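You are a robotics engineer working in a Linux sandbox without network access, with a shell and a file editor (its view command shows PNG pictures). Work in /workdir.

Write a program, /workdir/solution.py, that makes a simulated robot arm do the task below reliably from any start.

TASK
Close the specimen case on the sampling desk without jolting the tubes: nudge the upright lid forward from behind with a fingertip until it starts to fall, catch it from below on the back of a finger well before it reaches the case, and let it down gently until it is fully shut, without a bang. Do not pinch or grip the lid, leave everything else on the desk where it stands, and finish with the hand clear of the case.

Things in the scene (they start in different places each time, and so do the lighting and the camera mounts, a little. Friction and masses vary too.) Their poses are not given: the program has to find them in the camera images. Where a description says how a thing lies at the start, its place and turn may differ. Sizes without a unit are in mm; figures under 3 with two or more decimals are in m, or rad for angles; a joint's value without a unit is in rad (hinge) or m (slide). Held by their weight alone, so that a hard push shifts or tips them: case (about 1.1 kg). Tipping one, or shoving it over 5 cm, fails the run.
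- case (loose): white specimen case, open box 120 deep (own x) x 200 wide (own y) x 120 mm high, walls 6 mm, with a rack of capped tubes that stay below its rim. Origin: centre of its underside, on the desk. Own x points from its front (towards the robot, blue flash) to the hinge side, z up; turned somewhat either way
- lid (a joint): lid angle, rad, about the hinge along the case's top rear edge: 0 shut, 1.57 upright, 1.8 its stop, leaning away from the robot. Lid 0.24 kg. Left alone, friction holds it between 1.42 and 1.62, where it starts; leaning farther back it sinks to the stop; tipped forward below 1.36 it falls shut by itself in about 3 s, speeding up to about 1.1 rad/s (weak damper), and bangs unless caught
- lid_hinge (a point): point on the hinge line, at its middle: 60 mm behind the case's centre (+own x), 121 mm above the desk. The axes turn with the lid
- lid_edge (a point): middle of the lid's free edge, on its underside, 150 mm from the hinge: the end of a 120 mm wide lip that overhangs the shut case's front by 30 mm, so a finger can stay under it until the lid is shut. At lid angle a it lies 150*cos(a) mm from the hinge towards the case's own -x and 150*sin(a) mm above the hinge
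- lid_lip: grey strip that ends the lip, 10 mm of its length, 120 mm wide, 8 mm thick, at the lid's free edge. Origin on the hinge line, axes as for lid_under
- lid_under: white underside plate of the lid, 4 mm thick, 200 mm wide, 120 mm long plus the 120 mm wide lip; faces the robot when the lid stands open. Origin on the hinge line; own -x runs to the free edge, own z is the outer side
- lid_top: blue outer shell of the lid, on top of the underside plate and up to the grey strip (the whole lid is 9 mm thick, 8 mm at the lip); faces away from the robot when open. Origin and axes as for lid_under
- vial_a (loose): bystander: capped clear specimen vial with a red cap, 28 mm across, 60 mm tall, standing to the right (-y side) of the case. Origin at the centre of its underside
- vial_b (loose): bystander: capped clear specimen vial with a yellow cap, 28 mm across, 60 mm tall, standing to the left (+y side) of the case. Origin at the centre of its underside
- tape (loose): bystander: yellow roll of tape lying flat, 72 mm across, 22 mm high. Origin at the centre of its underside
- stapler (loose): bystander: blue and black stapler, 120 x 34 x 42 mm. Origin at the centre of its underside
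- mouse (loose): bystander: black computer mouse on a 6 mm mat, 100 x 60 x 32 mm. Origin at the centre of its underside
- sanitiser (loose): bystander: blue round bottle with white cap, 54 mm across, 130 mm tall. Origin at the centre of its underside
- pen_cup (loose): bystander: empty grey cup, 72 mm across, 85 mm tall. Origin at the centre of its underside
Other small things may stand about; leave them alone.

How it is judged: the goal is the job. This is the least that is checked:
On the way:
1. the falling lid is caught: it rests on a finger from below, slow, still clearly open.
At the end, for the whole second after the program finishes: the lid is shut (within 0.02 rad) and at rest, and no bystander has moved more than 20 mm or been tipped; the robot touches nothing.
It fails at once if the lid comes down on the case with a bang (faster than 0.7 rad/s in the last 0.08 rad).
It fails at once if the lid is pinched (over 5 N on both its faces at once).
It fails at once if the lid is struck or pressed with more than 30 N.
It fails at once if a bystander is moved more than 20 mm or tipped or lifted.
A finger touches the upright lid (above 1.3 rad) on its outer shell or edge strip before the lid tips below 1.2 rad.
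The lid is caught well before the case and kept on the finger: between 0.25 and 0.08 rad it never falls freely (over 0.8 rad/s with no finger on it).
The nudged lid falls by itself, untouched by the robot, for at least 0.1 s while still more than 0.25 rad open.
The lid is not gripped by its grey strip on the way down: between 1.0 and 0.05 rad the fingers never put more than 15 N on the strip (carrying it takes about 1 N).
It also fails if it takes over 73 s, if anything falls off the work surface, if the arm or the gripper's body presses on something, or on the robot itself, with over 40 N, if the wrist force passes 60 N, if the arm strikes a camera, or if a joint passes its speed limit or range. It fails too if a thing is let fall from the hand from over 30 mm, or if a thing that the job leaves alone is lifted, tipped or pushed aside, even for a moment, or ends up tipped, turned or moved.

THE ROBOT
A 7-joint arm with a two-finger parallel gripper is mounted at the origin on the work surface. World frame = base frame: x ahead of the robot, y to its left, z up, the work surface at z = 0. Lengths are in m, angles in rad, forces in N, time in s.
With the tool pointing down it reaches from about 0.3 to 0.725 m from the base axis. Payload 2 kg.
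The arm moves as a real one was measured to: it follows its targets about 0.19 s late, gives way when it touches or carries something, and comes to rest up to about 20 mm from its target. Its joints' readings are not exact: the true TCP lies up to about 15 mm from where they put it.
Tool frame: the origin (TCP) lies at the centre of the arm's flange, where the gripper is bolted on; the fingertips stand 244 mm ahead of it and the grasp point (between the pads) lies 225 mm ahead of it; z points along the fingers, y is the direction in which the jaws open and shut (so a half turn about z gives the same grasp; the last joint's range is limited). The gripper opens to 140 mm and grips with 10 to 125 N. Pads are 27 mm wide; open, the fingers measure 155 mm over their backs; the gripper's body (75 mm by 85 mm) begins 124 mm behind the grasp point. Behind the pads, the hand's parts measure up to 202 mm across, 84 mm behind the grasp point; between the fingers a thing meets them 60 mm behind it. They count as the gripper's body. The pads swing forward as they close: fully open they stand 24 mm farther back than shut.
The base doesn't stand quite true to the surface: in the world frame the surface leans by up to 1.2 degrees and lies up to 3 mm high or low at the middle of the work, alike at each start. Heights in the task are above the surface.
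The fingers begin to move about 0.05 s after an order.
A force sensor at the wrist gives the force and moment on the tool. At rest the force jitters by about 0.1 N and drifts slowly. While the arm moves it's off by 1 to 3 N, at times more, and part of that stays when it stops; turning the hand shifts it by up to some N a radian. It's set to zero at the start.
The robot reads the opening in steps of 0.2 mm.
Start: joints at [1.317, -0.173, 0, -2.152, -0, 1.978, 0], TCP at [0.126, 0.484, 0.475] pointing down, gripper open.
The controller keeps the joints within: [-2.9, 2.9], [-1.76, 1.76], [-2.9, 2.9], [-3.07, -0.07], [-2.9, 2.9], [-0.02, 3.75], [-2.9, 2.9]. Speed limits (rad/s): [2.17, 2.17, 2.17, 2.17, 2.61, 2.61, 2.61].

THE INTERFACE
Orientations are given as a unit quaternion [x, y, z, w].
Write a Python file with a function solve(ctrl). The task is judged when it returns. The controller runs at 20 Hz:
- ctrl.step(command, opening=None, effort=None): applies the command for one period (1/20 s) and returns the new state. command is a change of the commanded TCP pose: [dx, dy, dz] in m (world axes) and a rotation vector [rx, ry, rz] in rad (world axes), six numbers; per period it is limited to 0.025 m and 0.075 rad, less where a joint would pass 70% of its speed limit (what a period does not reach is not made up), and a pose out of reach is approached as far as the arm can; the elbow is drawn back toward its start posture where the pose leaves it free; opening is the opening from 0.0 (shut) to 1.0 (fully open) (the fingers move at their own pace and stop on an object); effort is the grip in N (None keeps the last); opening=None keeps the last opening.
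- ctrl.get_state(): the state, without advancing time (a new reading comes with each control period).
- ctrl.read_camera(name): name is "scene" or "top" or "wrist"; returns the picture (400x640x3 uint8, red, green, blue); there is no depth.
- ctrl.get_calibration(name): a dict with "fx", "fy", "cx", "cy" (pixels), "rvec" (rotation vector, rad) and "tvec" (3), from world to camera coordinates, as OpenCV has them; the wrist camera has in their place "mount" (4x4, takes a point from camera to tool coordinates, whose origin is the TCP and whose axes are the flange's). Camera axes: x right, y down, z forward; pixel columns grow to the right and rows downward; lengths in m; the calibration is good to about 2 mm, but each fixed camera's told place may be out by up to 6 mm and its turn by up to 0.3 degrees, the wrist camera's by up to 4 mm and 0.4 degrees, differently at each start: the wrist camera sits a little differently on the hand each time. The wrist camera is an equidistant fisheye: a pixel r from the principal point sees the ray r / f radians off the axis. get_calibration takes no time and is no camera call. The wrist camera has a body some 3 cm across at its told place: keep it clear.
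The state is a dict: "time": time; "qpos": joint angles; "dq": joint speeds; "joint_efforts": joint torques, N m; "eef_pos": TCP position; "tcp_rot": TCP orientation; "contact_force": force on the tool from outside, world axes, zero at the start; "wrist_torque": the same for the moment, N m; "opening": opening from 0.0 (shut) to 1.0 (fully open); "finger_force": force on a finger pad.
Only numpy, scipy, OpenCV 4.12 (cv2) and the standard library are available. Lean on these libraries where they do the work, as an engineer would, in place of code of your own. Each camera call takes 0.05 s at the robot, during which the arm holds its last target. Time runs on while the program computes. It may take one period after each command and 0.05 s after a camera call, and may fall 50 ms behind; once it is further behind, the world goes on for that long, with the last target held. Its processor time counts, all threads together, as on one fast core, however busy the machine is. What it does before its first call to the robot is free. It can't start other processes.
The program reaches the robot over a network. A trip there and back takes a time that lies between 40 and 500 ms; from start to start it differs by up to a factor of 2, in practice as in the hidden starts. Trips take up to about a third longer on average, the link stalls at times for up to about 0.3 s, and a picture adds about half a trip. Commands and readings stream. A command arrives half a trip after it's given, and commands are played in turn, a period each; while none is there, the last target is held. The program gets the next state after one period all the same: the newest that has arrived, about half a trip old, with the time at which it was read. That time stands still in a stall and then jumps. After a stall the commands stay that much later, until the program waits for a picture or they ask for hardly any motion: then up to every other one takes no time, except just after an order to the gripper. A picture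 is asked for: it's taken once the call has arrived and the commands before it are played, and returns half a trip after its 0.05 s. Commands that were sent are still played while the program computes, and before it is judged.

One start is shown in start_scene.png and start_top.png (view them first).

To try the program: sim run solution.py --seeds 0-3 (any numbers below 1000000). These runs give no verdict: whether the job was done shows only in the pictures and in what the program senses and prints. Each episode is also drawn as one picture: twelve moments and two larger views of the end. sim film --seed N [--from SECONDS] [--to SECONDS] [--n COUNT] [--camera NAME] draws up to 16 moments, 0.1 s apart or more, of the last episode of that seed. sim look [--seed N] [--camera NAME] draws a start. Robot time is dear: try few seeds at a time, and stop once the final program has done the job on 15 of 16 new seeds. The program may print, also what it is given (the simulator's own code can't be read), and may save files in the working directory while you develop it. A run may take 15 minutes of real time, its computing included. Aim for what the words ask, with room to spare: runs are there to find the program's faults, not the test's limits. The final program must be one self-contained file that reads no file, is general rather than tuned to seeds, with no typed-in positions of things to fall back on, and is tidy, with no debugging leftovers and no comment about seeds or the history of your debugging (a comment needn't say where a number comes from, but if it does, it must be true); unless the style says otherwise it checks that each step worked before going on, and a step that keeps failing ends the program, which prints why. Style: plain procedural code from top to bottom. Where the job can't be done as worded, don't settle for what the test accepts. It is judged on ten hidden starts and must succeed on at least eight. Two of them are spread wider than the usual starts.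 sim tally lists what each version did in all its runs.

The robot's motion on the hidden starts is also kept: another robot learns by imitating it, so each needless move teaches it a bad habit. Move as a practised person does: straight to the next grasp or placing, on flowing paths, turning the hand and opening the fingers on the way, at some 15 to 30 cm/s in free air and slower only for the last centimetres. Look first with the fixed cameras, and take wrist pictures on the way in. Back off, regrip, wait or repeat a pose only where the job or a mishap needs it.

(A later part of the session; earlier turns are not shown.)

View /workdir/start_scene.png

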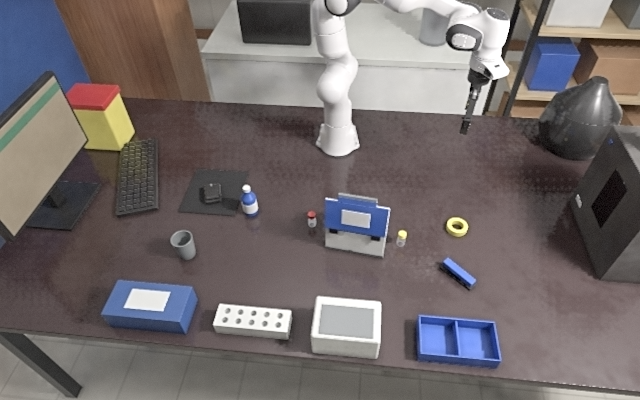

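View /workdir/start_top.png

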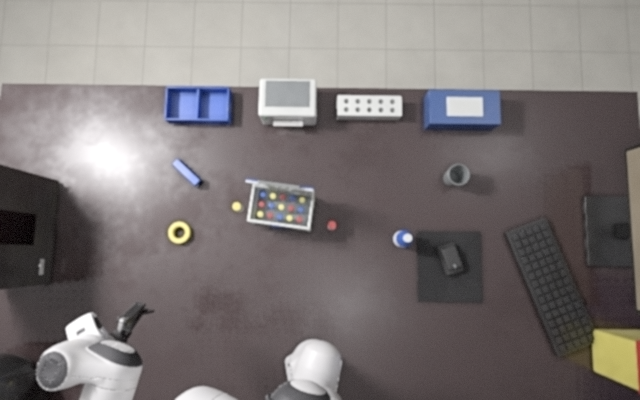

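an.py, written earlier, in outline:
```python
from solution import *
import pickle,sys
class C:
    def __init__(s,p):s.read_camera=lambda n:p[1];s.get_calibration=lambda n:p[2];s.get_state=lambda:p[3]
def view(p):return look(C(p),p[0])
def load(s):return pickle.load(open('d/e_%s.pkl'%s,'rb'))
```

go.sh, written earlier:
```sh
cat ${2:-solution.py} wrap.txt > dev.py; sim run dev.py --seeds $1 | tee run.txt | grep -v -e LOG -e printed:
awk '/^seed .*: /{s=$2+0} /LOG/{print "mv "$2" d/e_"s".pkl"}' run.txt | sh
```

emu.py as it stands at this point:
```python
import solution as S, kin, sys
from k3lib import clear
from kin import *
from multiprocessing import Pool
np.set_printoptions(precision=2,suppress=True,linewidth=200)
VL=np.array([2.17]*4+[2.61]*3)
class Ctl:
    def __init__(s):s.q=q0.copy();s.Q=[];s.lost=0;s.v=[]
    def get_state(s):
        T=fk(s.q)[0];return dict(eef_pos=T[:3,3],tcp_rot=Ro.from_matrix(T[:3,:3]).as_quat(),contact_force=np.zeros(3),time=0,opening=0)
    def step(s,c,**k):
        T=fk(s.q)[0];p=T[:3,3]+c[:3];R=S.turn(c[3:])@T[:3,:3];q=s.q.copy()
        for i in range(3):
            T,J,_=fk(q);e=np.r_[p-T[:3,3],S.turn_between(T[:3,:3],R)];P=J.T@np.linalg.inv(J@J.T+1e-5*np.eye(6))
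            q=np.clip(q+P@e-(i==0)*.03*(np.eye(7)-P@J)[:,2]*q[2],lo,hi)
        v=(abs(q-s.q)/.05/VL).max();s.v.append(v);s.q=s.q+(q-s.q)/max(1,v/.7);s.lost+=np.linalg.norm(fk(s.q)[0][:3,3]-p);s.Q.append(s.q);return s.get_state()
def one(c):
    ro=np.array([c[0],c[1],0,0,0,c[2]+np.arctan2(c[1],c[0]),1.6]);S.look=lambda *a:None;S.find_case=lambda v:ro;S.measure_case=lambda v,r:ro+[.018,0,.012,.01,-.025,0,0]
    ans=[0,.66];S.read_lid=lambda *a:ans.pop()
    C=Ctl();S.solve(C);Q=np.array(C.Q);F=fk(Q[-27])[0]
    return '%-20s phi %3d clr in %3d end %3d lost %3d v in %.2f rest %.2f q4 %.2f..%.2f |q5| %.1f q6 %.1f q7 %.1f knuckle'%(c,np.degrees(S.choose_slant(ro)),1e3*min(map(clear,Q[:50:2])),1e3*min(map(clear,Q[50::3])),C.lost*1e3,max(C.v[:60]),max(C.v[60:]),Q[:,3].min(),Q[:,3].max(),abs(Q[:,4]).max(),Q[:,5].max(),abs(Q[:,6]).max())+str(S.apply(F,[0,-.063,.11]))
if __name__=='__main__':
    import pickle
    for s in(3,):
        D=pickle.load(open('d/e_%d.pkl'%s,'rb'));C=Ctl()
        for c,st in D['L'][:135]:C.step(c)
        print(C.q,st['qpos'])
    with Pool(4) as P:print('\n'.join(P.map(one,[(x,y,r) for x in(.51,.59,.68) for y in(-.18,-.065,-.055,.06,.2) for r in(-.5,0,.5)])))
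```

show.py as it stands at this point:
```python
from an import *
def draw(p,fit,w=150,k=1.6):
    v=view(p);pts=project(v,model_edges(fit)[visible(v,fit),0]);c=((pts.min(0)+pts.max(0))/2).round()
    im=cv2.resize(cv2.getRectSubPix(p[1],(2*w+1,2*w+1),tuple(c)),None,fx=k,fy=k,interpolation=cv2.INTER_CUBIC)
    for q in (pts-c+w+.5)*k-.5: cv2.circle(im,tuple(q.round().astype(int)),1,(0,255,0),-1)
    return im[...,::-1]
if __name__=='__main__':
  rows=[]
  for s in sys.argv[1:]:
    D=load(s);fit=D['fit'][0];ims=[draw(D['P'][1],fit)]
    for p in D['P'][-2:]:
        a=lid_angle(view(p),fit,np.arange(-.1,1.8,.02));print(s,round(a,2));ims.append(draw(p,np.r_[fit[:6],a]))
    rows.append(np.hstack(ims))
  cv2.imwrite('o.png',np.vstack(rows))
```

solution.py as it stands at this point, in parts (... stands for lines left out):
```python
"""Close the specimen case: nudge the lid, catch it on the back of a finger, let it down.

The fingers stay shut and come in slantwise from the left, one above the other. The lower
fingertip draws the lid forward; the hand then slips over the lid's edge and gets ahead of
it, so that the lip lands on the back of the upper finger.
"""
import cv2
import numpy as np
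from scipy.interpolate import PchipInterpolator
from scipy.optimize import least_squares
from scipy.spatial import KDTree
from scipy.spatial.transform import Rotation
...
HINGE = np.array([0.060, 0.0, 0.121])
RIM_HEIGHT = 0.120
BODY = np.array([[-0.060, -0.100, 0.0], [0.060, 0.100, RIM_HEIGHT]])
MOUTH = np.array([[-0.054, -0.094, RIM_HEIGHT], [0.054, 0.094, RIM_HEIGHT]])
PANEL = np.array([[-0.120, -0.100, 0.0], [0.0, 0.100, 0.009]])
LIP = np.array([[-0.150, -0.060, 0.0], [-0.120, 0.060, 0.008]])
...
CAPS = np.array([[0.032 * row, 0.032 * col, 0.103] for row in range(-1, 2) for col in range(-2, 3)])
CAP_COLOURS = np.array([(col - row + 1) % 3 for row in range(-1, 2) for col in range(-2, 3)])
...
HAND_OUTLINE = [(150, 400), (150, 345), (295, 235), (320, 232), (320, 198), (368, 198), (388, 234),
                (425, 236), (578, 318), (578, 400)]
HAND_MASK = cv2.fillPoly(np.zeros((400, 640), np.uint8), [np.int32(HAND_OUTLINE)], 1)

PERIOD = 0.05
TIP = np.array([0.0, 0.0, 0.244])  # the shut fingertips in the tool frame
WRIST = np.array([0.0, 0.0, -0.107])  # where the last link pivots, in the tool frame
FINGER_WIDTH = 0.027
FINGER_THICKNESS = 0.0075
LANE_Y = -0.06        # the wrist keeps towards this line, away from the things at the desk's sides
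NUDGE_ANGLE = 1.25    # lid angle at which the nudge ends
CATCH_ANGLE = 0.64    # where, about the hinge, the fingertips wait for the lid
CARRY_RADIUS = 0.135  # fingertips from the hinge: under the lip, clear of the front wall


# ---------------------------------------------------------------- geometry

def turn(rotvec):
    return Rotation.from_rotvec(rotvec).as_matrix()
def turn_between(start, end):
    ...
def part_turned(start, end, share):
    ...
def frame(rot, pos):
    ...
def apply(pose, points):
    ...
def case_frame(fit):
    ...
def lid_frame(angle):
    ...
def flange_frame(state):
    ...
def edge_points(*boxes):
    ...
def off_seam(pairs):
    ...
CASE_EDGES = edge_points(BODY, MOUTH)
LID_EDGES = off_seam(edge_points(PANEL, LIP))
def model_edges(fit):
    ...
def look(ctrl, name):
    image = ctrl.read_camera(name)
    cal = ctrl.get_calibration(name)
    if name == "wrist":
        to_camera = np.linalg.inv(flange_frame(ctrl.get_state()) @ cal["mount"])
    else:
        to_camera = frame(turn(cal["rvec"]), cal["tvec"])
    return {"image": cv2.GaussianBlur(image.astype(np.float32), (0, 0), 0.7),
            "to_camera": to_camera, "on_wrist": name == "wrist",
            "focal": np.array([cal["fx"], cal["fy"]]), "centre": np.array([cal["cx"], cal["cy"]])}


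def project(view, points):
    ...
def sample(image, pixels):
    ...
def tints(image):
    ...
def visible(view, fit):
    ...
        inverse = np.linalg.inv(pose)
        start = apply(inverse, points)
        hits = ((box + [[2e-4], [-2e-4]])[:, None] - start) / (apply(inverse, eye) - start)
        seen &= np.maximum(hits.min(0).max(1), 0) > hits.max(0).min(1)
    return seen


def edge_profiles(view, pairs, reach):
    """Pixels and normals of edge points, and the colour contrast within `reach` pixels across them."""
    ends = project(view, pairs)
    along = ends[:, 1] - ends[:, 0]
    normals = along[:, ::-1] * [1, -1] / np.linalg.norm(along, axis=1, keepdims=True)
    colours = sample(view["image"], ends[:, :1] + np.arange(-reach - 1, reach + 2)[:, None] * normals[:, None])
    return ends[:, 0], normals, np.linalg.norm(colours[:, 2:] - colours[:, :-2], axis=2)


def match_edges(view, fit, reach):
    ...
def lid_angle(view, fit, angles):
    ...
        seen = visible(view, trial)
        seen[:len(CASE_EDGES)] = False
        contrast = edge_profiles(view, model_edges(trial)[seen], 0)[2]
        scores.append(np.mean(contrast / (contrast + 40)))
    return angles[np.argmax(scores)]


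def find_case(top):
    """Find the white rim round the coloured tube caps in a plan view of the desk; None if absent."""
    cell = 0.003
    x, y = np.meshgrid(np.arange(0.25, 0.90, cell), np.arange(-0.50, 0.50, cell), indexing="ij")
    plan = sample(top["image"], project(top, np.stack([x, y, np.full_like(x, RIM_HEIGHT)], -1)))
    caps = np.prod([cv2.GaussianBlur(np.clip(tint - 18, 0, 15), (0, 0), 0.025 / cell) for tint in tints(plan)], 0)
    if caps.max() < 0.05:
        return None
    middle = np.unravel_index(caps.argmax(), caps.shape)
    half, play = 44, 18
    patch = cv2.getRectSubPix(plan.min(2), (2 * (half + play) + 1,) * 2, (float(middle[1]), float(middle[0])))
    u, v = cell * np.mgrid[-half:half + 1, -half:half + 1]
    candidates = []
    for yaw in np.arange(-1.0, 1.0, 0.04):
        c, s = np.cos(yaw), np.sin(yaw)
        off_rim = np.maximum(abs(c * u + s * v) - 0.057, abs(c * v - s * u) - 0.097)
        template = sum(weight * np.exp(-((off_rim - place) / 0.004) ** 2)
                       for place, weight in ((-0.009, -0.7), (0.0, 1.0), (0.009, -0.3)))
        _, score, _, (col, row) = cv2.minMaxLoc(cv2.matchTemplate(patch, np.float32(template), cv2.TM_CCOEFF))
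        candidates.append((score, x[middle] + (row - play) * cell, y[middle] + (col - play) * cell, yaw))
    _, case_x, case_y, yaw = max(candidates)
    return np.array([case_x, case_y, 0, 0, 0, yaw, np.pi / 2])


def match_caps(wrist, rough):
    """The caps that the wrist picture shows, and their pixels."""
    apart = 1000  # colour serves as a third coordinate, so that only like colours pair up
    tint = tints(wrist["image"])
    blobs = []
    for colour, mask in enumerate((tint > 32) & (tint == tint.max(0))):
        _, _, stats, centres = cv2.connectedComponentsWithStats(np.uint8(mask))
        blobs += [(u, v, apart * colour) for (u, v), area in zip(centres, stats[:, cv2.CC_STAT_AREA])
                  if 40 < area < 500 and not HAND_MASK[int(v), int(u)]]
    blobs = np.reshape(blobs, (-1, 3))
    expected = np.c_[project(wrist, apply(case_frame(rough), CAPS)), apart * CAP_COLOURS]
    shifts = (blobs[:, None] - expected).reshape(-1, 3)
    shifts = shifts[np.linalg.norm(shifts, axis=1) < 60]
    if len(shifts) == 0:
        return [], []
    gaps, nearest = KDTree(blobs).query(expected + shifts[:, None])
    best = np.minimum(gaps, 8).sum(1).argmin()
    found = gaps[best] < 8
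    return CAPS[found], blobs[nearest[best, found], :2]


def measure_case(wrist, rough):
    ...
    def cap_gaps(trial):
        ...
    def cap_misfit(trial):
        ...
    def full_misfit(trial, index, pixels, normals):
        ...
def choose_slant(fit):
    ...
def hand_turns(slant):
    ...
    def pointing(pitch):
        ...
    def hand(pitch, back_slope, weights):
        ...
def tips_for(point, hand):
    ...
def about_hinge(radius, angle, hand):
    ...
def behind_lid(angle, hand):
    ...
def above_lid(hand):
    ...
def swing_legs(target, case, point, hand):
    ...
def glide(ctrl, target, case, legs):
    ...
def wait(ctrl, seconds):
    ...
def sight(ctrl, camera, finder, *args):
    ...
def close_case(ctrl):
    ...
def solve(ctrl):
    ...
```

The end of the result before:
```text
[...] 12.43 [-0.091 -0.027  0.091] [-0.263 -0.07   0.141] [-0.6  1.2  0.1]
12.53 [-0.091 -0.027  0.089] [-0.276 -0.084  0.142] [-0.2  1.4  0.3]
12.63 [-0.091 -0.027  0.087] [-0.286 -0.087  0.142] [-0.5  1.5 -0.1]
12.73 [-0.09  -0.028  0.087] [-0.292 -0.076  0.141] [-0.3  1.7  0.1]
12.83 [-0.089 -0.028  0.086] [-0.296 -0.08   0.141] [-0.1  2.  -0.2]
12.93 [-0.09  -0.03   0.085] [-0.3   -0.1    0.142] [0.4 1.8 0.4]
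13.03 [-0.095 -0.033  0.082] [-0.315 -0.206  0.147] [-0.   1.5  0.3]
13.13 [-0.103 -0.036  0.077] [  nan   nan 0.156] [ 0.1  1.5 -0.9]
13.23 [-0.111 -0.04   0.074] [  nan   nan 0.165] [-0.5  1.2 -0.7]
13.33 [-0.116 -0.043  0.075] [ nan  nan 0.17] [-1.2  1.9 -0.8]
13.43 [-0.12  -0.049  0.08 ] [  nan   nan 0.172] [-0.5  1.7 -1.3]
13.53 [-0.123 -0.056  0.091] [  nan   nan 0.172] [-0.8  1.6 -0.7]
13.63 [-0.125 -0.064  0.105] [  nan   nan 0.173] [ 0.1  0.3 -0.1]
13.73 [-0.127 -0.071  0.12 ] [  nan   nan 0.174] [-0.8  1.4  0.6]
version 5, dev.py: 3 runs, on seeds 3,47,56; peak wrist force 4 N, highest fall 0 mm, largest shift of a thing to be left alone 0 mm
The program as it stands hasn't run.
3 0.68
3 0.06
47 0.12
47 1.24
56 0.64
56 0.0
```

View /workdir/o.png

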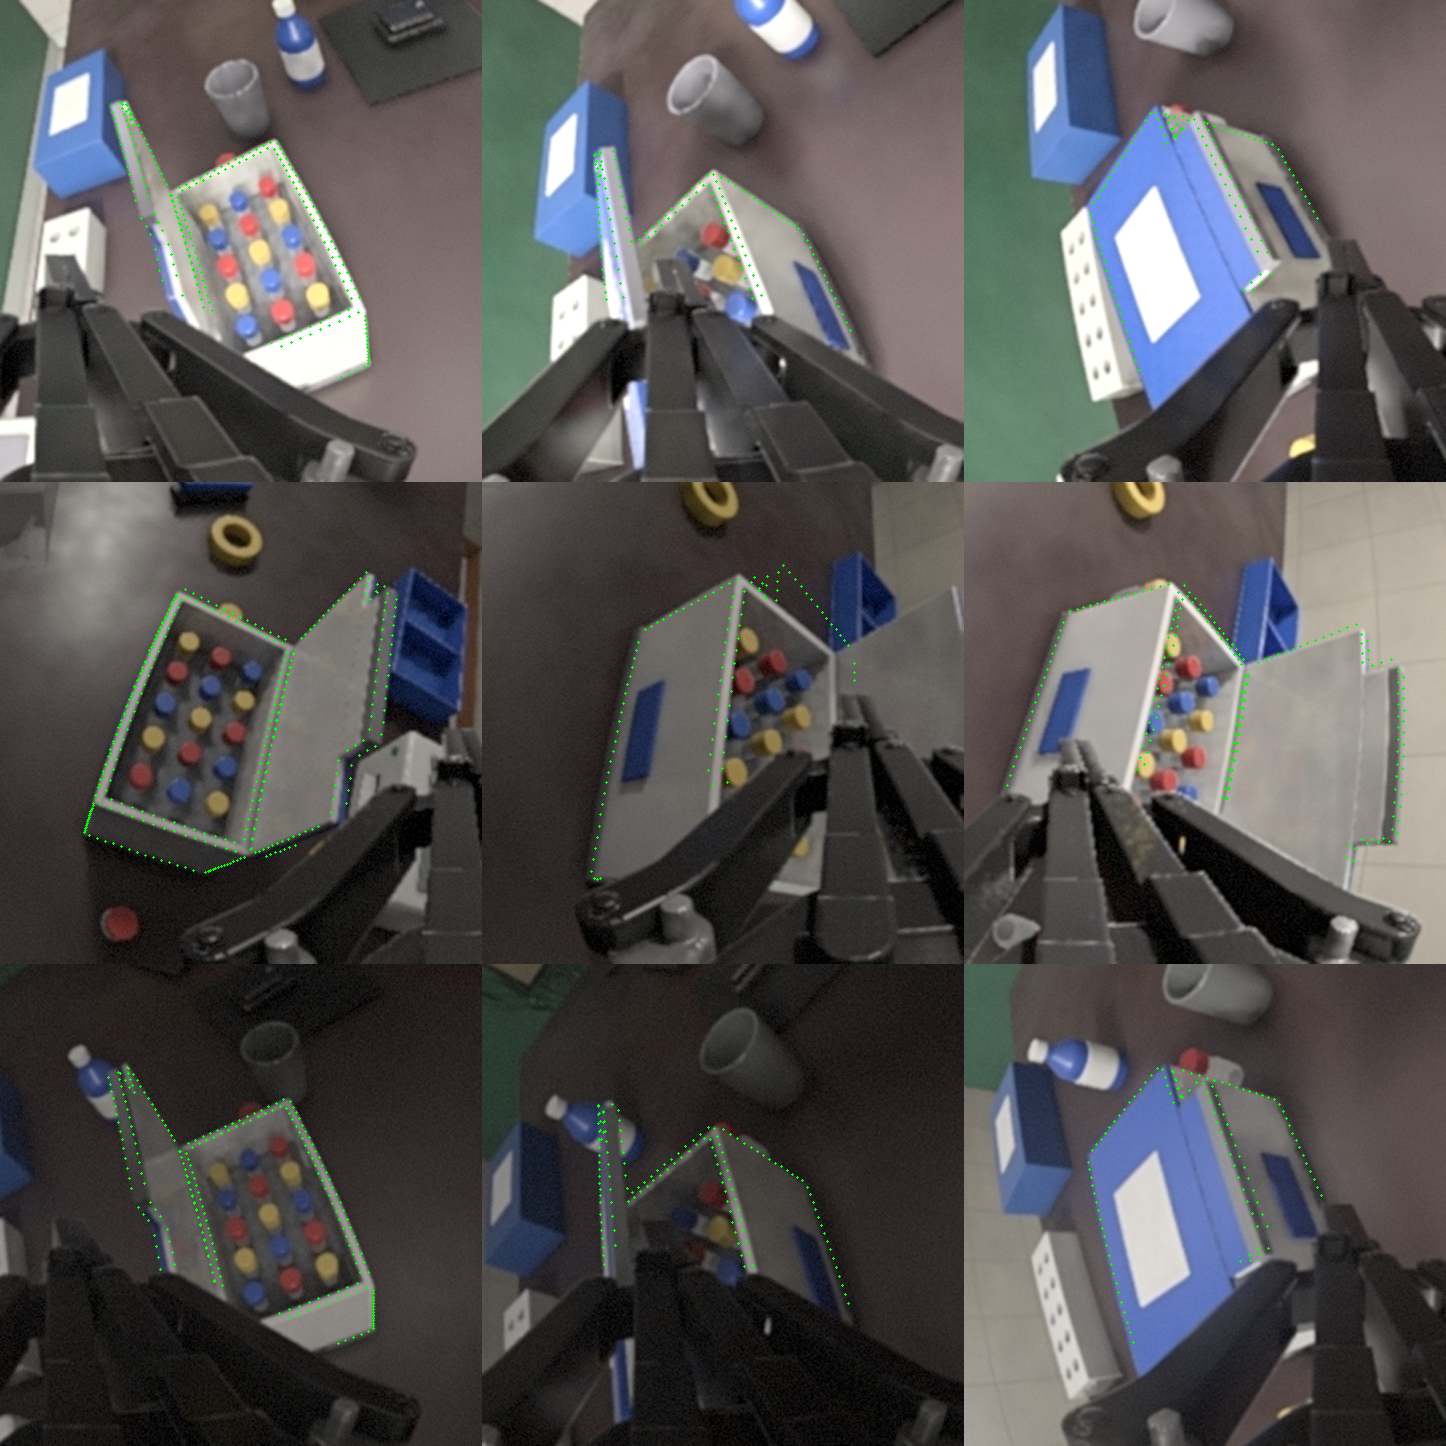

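```bash
cd /workdir; python3 - <<'E'
from show import *
import solution as S
D=load(47);ro=D['rough'][0];print(ro,D['fit'][0]);ims=[]
for s in (47,3,56):
  E=load(s);i=E['P'][1][4]
  for st in [l[1] for l in E['L'][i-4:i]]+[E['P'][1][3]]+[l[1] for l in E['L'][i:i+3]]:print(round(st['time'],2),apply(flange_frame(st),TIP)*1e3,abs(st['dq']).max().round(3))
for p in D['P'][1:]:
    v=view(p);caps,px=match_caps(v,D['fit'][0])
    r=least_squares(lambda t:(project(v,apply(case_frame(t),caps))-px).ravel()/.3,ro[:6],loss='soft_l1',x_scale=.01);print(len(caps),r.x,np.std(r.fun)*.3)
    f=measure_case(v,D['fit'][0]);print(f)
p=D['P'][1]
im=cv2.resize(p[1],None,fx=2,fy=2)[...,::-1].copy()
out=[]
for p,a in((D['P'][1],1.56),(D['P'][2],1.36)):
  im=cv2.convertScaleAbs(cv2.resize(p[1],None,fx=3,fy=3,interpolation=cv2.INTER_CUBIC)[...,::-1].copy(),alpha=1.6);v=view(p);f=np.r_[D['fit'][0][:6],a]
  for q in np.r_[project(v,model_edges(f)[visible(v,f),0]),project(v,apply(case_frame(f),CAPS)),project(v,apply(flange_frame(p[3]),[[-.0135,.0075,.244],[-.0135,-.0075,.244]]))]:cv2.circle(im,tuple(np.int32((q+.5)*3)),2,(0,255,0),-1)
  out.append(im[250:1000,200:1500])
cv2.imwrite('o.png',np.vstack(out))
E
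```

View /workdir/o.png

```text
[0.607 0.103 0.    0.    0.    0.08  1.571] [0.607 0.096 0.015 0.012 0.02  0.055 1.563]
3.87 [689.726  35.437 326.824] 0.341
3.92 [691.73   30.251 326.772] 0.317
3.97 [693.486  25.823 326.757] 0.303
4.02 [694.937  22.163 326.729] 0.281
4.33 [699.24   16.636 327.47 ] 0.163
4.42 [699.813  17.548 327.743] 0.063
4.47 [699.963  17.837 327.825] 0.033
4.53 [700.05   18.022 327.902] 0.022
3.44 [678.453  17.266 330.292] 0.155
3.49 [680.127  14.263 330.18 ] 0.133
3.54 [681.509  11.759 330.123] 0.109
3.59 [682.58    9.736 330.048] 0.077
3.84 [684.28    6.291 329.986] 0.007
3.95 [684.322   6.337 330.04 ] 0.003
4.0 [684.332   6.395 330.051] 0.003
4.05 [684.323   6.432 330.039] 0.004
3.3 [618.197  22.961 327.427] 0.127
3.35 [619.778  19.464 327.293] 0.109
3.4 [621.052  16.618 327.223] 0.091
3.45 [622.049  14.372 327.19 ] 0.07
3.71 [623.536  10.859 327.219] 0.002
3.81 [623.577  10.856 327.268] 0.002
3.86 [623.587  10.843 327.291] 0.003
3.91 [623.593  10.836 327.293] 0.003
15 [0.609 0.097 0.013 0.01  0.001 0.053] 0.11405461960558583
[0.607 0.096 0.015 0.012 0.02  0.055 1.563]
9 [0.606 0.1   0.011 0.017 0.031 0.078] 0.3468376599625706
[0.612 0.105 0.007 0.023 0.019 0.086 1.333]
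11 [0.604 0.099 0.012 0.02  0.065 0.075] 0.6258946548747768
[0.607 0.098 0.01  0.012 0.046 0.068 1.313]
```

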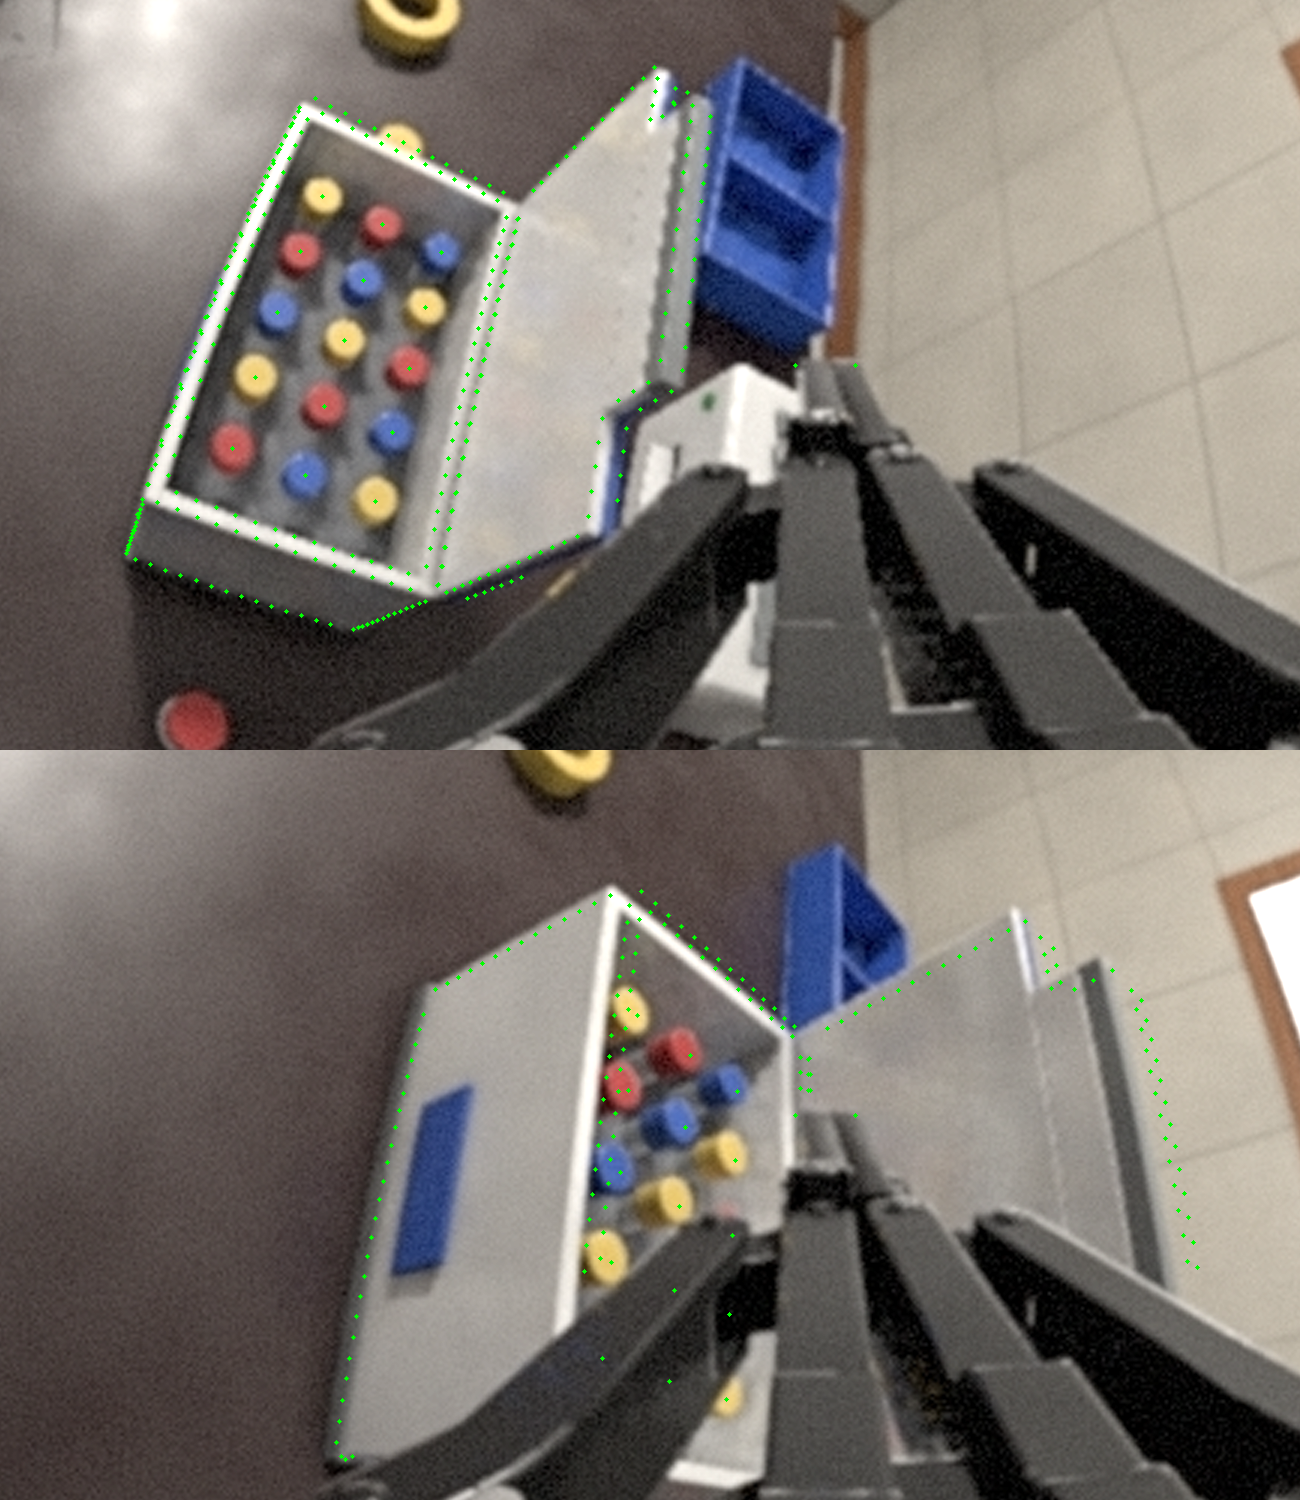

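```bash
cd /workdir; python3 - <<'E'
s=open('solution.py').read()
a=s.index('def edge_profiles');b=s.index('def find_case')
s=s[:a]+'''def outline(view, fit):
    """Indices, pixels and picture normals of the visible model edge points."""
    index = np.flatnonzero(visible(view, fit))
    ends = project(view, model_edges(fit)[index])
    along = ends[:, 1] - ends[:, 0]
    return index, ends[:, 0], along[:, ::-1] * [1, -1] / np.linalg.norm(along, axis=1, keepdims=True)


def contrast(view, pixels, normals):
    """Colour change across an edge, for a row of trial pixels to each normal."""
    step = normals[:, None]
    return np.linalg.norm(sample(view["image"], pixels + step) - sample(view["image"], pixels - step), axis=2)


def match_edges(view, fit, reach):
    """Pair visible model points with a strong picture edge within `reach` pixels."""
    index, pixels, normals = outline(view, fit)
    profile = contrast(view, pixels[:, None] + np.arange(-reach - 1, reach + 2)[:, None] * normals[:, None], normals)
    before, here, after = profile[:, :-2], profile[:, 1:-1], profile[:, 2:]
    steps = np.arange(-reach, reach + 1)
    merit = ((here > before) & (here >= after) & (here > 15)) * np.sqrt(here) * np.exp(-(steps / reach) ** 2)
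    found = np.flatnonzero(merit.max(1) > 0)
    best = found, merit[found].argmax(1)
    shift = steps[best[1]] + 0.5 * (before[best] - after[best]) / (before[best] - 2 * here[best] + after[best])
    return index[found], pixels[found] + shift[:, None] * normals[found], normals[found]


def lid_angle(view, fit, angles, play=0):
    """The one of `angles` whose outline agrees best with the picture, give or take `play` pixels."""
    shifts = np.mgrid[-play:play + 1:2, -play:play + 1:2].reshape(2, -1).T
    scores = []
    for angle in angles:
        _, pixels, normals = outline(view, np.r_[fit[:6], angle])
        change = contrast(view, pixels[:, None] + shifts, normals)
        scores.append(np.sum(change / (change + 30) - 0.25, axis=0).max())
    return angles[np.argmax(scores)]


'''+s[b:]
s=s.replace('''    image = ctrl.read_camera(name)
''','''    """Take a picture, smoothed and brought to a standard brightness, with its camera's geometry."""
    image = cv2.GaussianBlur(np.float32(ctrl.read_camera(name)), (0, 0), 0.7)
    image *= 100 / max(image.mean(), 1)
''').replace('''{"image": cv2.GaussianBlur(image.astype(np.float32), (0, 0), 0.7),
            "to_camera"''','''{"image": image, "to_camera"''')
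s=s.replace('''    tint = tints(wrist["image"])
''','''    expected = np.c_[project(wrist, apply(case_frame(rough), CAPS)), apart * CAP_COLOURS]
    tint = tints(wrist["image"])
    strongest = [np.percentile(cv2.getRectSubPix(layer, (140, 140), expected[:, :2].mean(0)), 99.5) for layer in tint]
    coloured = (tint > 0.4 * np.reshape(strongest, (3, 1, 1))) & (tint == tint.max(0))
''').replace("enumerate((tint > 32) & (tint == tint.max(0)))","enumerate(coloured)")
s=s.replace('''(-1, 3))
    expected = np.c_[project(wrist, apply(case_frame(rough), CAPS)), apart * CAP_COLOURS]
''','(-1, 3))\n')
a=s.index('def wait(');b=s.index('def solve')
s=s[:a]+'''def settle(ctrl):
    """Let the arm, which trails its target, all but come to rest."""
    for step in range(30):
        state = ctrl.step(np.zeros(6))
        if step >= 3 and np.abs(state["dq"]).max() < 0.07:
            break


# ---------------------------------------------------------------- the job

def sight(ctrl, camera, finder, *args):
    for _ in range(4):
        fit = finder(look(ctrl, camera), *args)
        if fit is not None:
            return fit
    raise RuntimeError(f"the {camera} camera cannot make out the open case")


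def read_lid(ctrl, fit):
    return lid_angle(look(ctrl, "wrist"), fit, np.arange(0, 1.81, 0.03), play=6)


def watch_lid(ctrl, fit):
    """Hold still until the lid has come down and stopped, or plainly is not coming; return its angle."""
    angle = lowest = np.inf
    while True:
        before, angle = angle, read_lid(ctrl, fit)
        now = ctrl.get_state()["time"]
        if angle < lowest - 0.04:
            lowest, last_moved = angle, now
        if max(before, angle) < CATCH_ANGLE + 0.2 or now > last_moved + 6:
            return angle


def nudge_legs(standing, pushed, nudging, catching):
    """Legs that reach behind the lid, draw it forward, slip over its edge and get in under it."""
    first = standing + 0.10
    return [(0.50, behind_lid(first, nudging) + [0, 0, 0.032], nudging, False),
            (0.35, behind_lid(first, nudging) + [0, 0, 0.006], nudging, False),
            ((first - pushed) / 0.3, behind_lid(pushed, nudging), nudging, True),
            (0.25, about_hinge(0.180, pushed + 0.12, nudging), nudging, False),
            (0.42, about_hinge(0.178, 0.88, catching), part_turned(nudging, catching, 0.7), False),
            (0.33, about_hinge(0.120, CATCH_ANGLE, catching), catching, False)]


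def lowering_legs(catching, dipped):
    """Legs that let the lid down by dipping the fingers, so that the wrist stays high, and draw them clear."""
    below_lip = about_hinge(CARRY_RADIUS, 0, dipped) - [0, 0, 0.042]
    early, late = part_turned(catching, dipped, 0.4), part_turned(catching, dipped, 0.75)
    return [(1.0, about_hinge(CARRY_RADIUS - 0.002, 0.30, early), early, True),
            (1.1, about_hinge(CARRY_RADIUS, -0.05, late), late, True),
            (1.8, below_lip, dipped, True),
            (0.5, below_lip - [0.040, 0, 0] - dipped[:, 2] * [0, 0.02, 0.005], dipped, False),
            (0.6, below_lip - [0.045, 0, 0] - dipped[:, 2] * [0.04, 0.09, 0.09], dipped, False)]


def close_case(ctrl):
    rough = sight(ctrl, "top", find_case)
    case = case_frame(rough)
    nudging, catching, dipped = hand_turns(choose_slant(rough))

    target = flange_frame(ctrl.get_state())
    target = glide(ctrl, target, case, swing_legs(target, case, above_lid(nudging), nudging))
    settle(ctrl)
    if ctrl.get_state()["opening"] > 0.05:
        raise RuntimeError("the fingers did not shut")
    fit = sight(ctrl, "wrist", measure_case, rough)
    case, angle = case_frame(fit), fit[6]

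    way_back = []
    for pushed in NUDGE_ANGLE - np.array([0, 0.06, 0.12]):
        target = glide(ctrl, target, case, way_back + nudge_legs(angle, pushed, nudging, catching))
        settle(ctrl)
        angle = watch_lid(ctrl, fit)
        if angle < 1.25:
            break
        way_back = [(0.4, about_hinge(0.185, 0.88, catching), catching, False),
                    (0.5, about_hinge(0.195, angle, nudging), nudging, False)]
    else:
        raise RuntimeError("the lid is still standing after three nudges")
    caught = abs(angle - CATCH_ANGLE) < 0.25
    if not caught:
        glide(ctrl, target, case, [(0.8, about_hinge(0.200, CATCH_ANGLE, catching), catching, False)])
        raise RuntimeError(f"the lid is at {angle:.2f} rad and not on the finger")

    glide(ctrl, target, case, lowering_legs(catching, dipped))
    settle(ctrl)
    angle = read_lid(ctrl, fit)
    if angle > 0.1:
        raise RuntimeError(f"the lid still looks {angle:.2f} rad open")
    print("The lid was caught and let down; the case is shut.")


'''+s[b:]
s=s.replace("NUDGE_ANGLE = 1.25    # lid angle at which the nudge ends","NUDGE_ANGLE = 1.23    # lid angle that the nudge aims at; the arm stops a little short of it").replace("RADIUS = 0.135","RADIUS = 0.133").replace("slantwise from the left","slantwise from one side")
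open('solution.py','w').write(s)
E
sed -i 's/time=0,opening=0/time=0,opening=0,dq=np.zeros(7)/; s/ans=\[0,.66\]/ans=[0,.66,.66]/' emu.py
sed -i 's/np.arange(-.1,1.8,.02))/np.arange(0,1.81,.03),6)/' show.py
cat > off.py <<'E'
from an import *
import time
for s in sys.argv[1:]:
    D=load(s);P=D['P'];ro=find_case(view(P[0]));f=measure_case(view(P[1]),ro);t=time.process_time()
    print(s,[int(p[1].mean()) for p in P],len(match_caps(view(P[1]),ro)[0]),f,D['fit'][0],[round(float(lid_angle(view(p),f,np.arange(0,1.81,.03),6)),2) for p in P[2:] if p[0]=='wrist'],time.process_time()-t)
E
OMP_NUM_THREADS=1 python3 off.py 3 4 47 56
```

```text
3 [128, 105, 109, 105] 15 [ 0.629 -0.116  0.013  0.025 -0.025  0.178  1.456] [ 0.629 -0.116  0.013  0.026 -0.026  0.178  1.457] [0.72, 0.0] 0.14444217299999995
4 [127, 106, 107, 104, 105, 104] 15 [ 0.638 -0.073  0.009  0.008 -0.033 -0.251  1.551] [ 0.638 -0.073  0.009  0.008 -0.033 -0.251  1.551] [0.63, 0.3] 0.17218554499999994
47 [118, 84, 82, 110] 15 [0.607 0.096 0.015 0.01  0.021 0.055 1.563] [0.607 0.096 0.015 0.012 0.02  0.055 1.563] [1.26, 1.29] 0.14403860400000013
56 [126, 60, 56, 92] 15 [ 0.534 -0.08   0.01   0.003 -0.028 -0.129  1.531] [ 0.534 -0.08   0.009  0.004 -0.028 -0.13   1.532] [0.66, 0.0] 0.16058045099999996
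```

```bash
cd /workdir; python3 - <<'E'
s=open('solution.py').read()
s=s.replace("case, angle = case_frame(fit), fit[6]","case, standing = case_frame(fit), fit[6]").replace("nudge_legs(angle, pushed","nudge_legs(standing, pushed").replace("about_hinge(0.195, angle, nudging)","about_hinge(0.195, 1.35, nudging)").replace("if angle < 1.25:","if angle < 1.1:")
s=s.replace('''    caught = abs(angle - CATCH_ANGLE) < 0.25
    if not caught:
''','''    if abs(angle - CATCH_ANGLE) > 0.25:
''')
open('solution.py','w').write(s)
s=open('an.py').read()
s=s.replace("    if vb:","""    print('     lid:',' '.join('%.2fs:%.2f'%(p[3]['time']-.06-t[k],lid_angle(view(p),fit,np.arange(0,1.81,.03),6)) for p in D['P'][2:]),' caps',len(match_caps(view(D['P'][1]),ro)[0]),'off',fit[:3]-ro[:3])
    if vb:""")
open('an.py','w').write(s)
E
bash go.sh 47,1,8,21; python3 an.py 47 1 8 21; sim tally | tail -2; python3 show.py 47 1 8 21
```

View /workdir/o.png

```text
seed 47: ran (18.12 s, 0.38 s of it while the program computed)
  peaks (forces smoothed over 0.04 s; joint_speed as a share of its limit): {'wrist_N': 3.07, 'joint_speed': 0.5}
    Stopped: the lid still looks 0.51 rad open
seed 1: ran (16.97 s, 0.31 s of it while the program computed)
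  peaks (forces smoothed over 0.04 s; joint_speed as a share of its limit): {'wrist_N': 2.92, 'joint_speed': 0.45}
    Stopped: the lid still looks 0.63 rad open
seed 8: ran (17.17 s, 0.29 s of it while the program computed)
  peaks (forces smoothed over 0.04 s; joint_speed as a share of its limit): {'wrist_N': 3.33, 'joint_speed': 0.53}
    Stopped: the lid still looks 0.54 rad open
seed 21: ran (18.14 s, 0.37 s of it while the program computed)
  peaks (forces smoothed over 0.04 s; joint_speed as a share of its limit): {'wrist_N': 4.7, 'joint_speed': 0.35}
    The lid was caught and let down; the case is shut.
seed 1 drawn, picture: /workdir/pics/film_16_1.png
seed 8 drawn, picture: /workdir/pics/film_16_8.png
seed 21 drawn, picture: /workdir/pics/film_16_21.png
seed 47 drawn, picture: /workdir/pics/film_16_47.png
4 run
47 xy [0.607 0.103] ry -0.09 phi -48 a0 1.56 lean [0.003 0.021] | nudge 1.263 rmin 0.128 over 0.173 race 0.85s enter 0.81 rest 0.63 r 0.123| low r 0.127-0.136 wall 0.011 v 0.19 end -0.25 stalls 0
     lid: 1.40s:1.08 1.75s:0.90 2.11s:0.75 2.46s:0.66 8.27s:0.51  caps 15 off [-0.002 -0.01   0.014]
1 xy [0.61  0.115] ry -0.23 phi -56 a0 1.48 lean [0.005 0.014] | nudge 1.247 rmin 0.128 over 0.171 race 0.85s enter 0.78 rest 0.64 r 0.123| low r 0.128-0.137 wall 0.010 v 0.13 end -0.20 stalls 0
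     lid: 1.36s:0.60 1.68s:0.63 7.46s:0.63  caps 15 off [ 0.002 -0.016  0.009]
8 xy [0.586 0.172] ry 0.27 phi -28 a0 1.62 lean [ 0.031 -0.038] | nudge 1.267 rmin 0.128 over 0.175 race 0.85s enter 0.71 rest 0.64 r 0.123| low r 0.128-0.135 wall 0.009 v 0.10 end -0.25 stalls 0
     lid: 1.41s:0.81 1.78s:0.69 7.60s:0.54  caps 15 off [0.008 0.001 0.012]
21 xy [0.643 0.007] ry -0.57 phi -72 a0 1.54 lean [ 0.022 -0.004] | nudge 1.257 rmin 0.128 over 0.173 race 0.85s enter 0.78 rest 0.67 r 0.121| low r 0.131-0.140 wall 0.010 v 0.42 end -0.18 stalls 0
     lid: 1.43s:0.87 1.81s:0.69 2.20s:0.69 8.10s:0.00  caps 15 off [-0.007 -0.01   0.013]
version 6, dev.py: 4 runs, on seeds 1,8,21,47; peak wrist force 5 N, highest fall 0 mm, largest shift of a thing to be left alone 0 mm
The program as it stands hasn't run.
47 0.66
47 0.51
1 0.63
1 0.63
8 0.69
8 0.54
21 0.69
21 0.0
```

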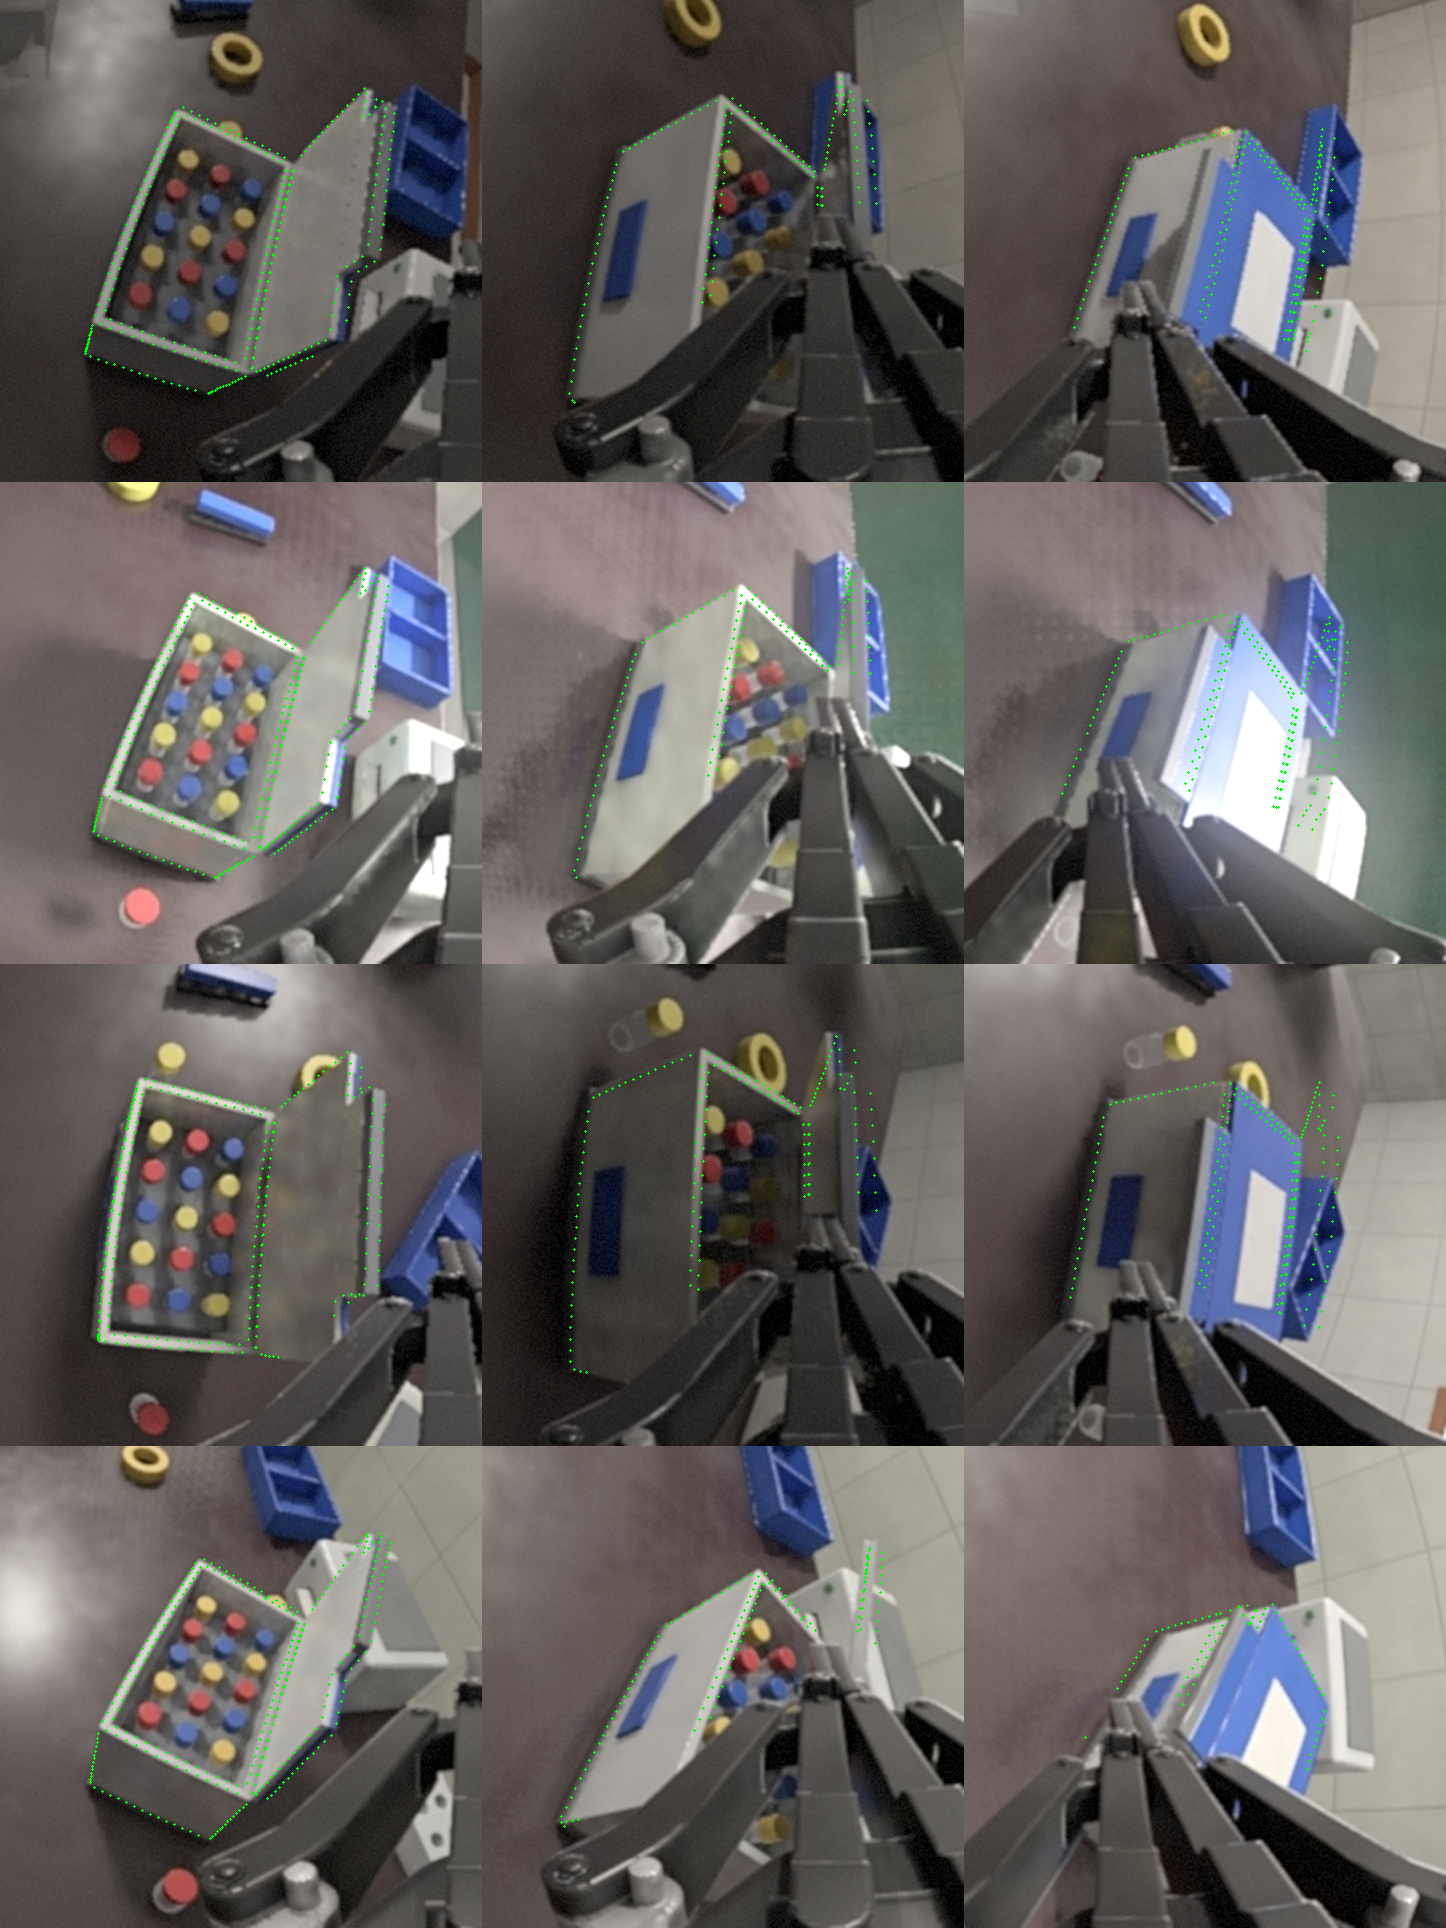

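```bash
cd /workdir; python3 an.py 1 -v | sed -n 20,42p; python3 - <<'E'
from an import *
import glob
for f in glob.glob('d/[ers]_*'):
    D=pickle.load(open(f,'rb'));L,P=(D['L'],D['P']) if isinstance(D,dict) else D[:2]
    t=np.array([l[1]['time'] for l in L]);d=np.diff(t);pi={p[4]-1 for p in P};print(f,round(P[0][3]['time'],2),[(i,round(float(x),2)) for i,x in enumerate(d) if abs(x-.05)>.02 and i not in pi])
E
sim film --seed 1 --from 6.3 --to 7.8 --n 16 --camera wrist | awk '{print $2}' | xargs -I{} cp {} o.png
```

View /workdir/o.png

```text
7.41 [ 0.067 -0.017  0.264] [1.469 1.71  0.131] [-2.7  1.   1.1]
7.51 [ 0.062 -0.017  0.263] [1.431 1.671 0.13 ] [-2.8  1.1  0.8]
7.61 [ 0.055 -0.017  0.263] [1.388 1.626 0.129] [-2.7  1.6 -0.4]
7.71 [ 0.049 -0.017  0.261] [1.343 1.578 0.128] [-2.4  1.5 -0.4]
7.81 [ 0.042 -0.017  0.26 ] [1.299 1.53  0.128] [-2.8  1.6 -0.4]
7.91 [ 0.036 -0.017  0.26 ] [1.261 1.485 0.128] [-3.1  1.3 -1. ]
8.01 [ 0.032 -0.018  0.262] [1.247 1.455 0.132] [-3.6  2.4 -2.3]
8.11 [ 0.032 -0.023  0.274] [1.297 1.374 0.143] [-2.2  1.9 -1.4]
8.21 [ 0.03  -0.029  0.29 ] [  nan   nan 0.159] [-2.   1.8 -0.2]
8.31 [ 0.021 -0.034  0.299] [  nan   nan 0.169] [-1.6  1.2  1.7]
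8.41 [ 0.002 -0.035  0.294] [  nan   nan 0.171] [-1.2  1.2  1.2]
8.51 [-0.023 -0.033  0.283] [ nan  nan 0.17] [-3.   1.3 -0.4]
8.61 [-0.044 -0.032  0.269] [ nan  nan 0.17] [-4.9  2.3 -1.3]
8.71 [-0.055 -0.032  0.253] [  nan   nan 0.164] [-4.3  1.  -1.1]
8.81 [-0.057 -0.031  0.235] [  nan   nan 0.153] [-3.9  1.2 -1. ]
8.91 [-0.056 -0.031  0.215] [0.574 0.739 0.139] [-4.5  1.2 -3.3]
9.01 [-0.056 -0.03   0.199] [0.47  0.656 0.129] [-3.2  1.4 -3.6]
9.11 [-0.056 -0.03   0.191] [0.415 0.614 0.125] [-3.3  0.9 -2.5]
9.86 [-0.053 -0.031  0.193] [0.443 0.639 0.123] [-4.3  1.4 -1.7]
9.96 [-0.053 -0.031  0.193] [0.443 0.639 0.123] [-4.3  1.3 -1.6]
10.06 [-0.053 -0.031  0.193] [0.442 0.639 0.123] [-4.3  1.3 -1.8]
10.16 [-0.053 -0.031  0.193] [0.442 0.639 0.123] [-4.3  1.3 -1.5]
10.26 [-0.053 -0.031  0.193] [0.44  0.637 0.123] [-4.   1.6 -1.4]
d/e_1.pkl 0.2 []
d/e_56.pkl 0.19 []
d/s_218035.pkl 0.19 []
d/e_8.pkl 0.23 []
d/e_4.pkl 0.18 []
d/s_279368.pkl 0.18 []
d/e_21.pkl 0.24 []
d/e_47.pkl 0.22 []
d/s_99104.pkl 0.18 []
d/r_331927.pkl 0.2 []
d/e_3.pkl 0.18 []
d/r_201955.pkl 0.17 []
```

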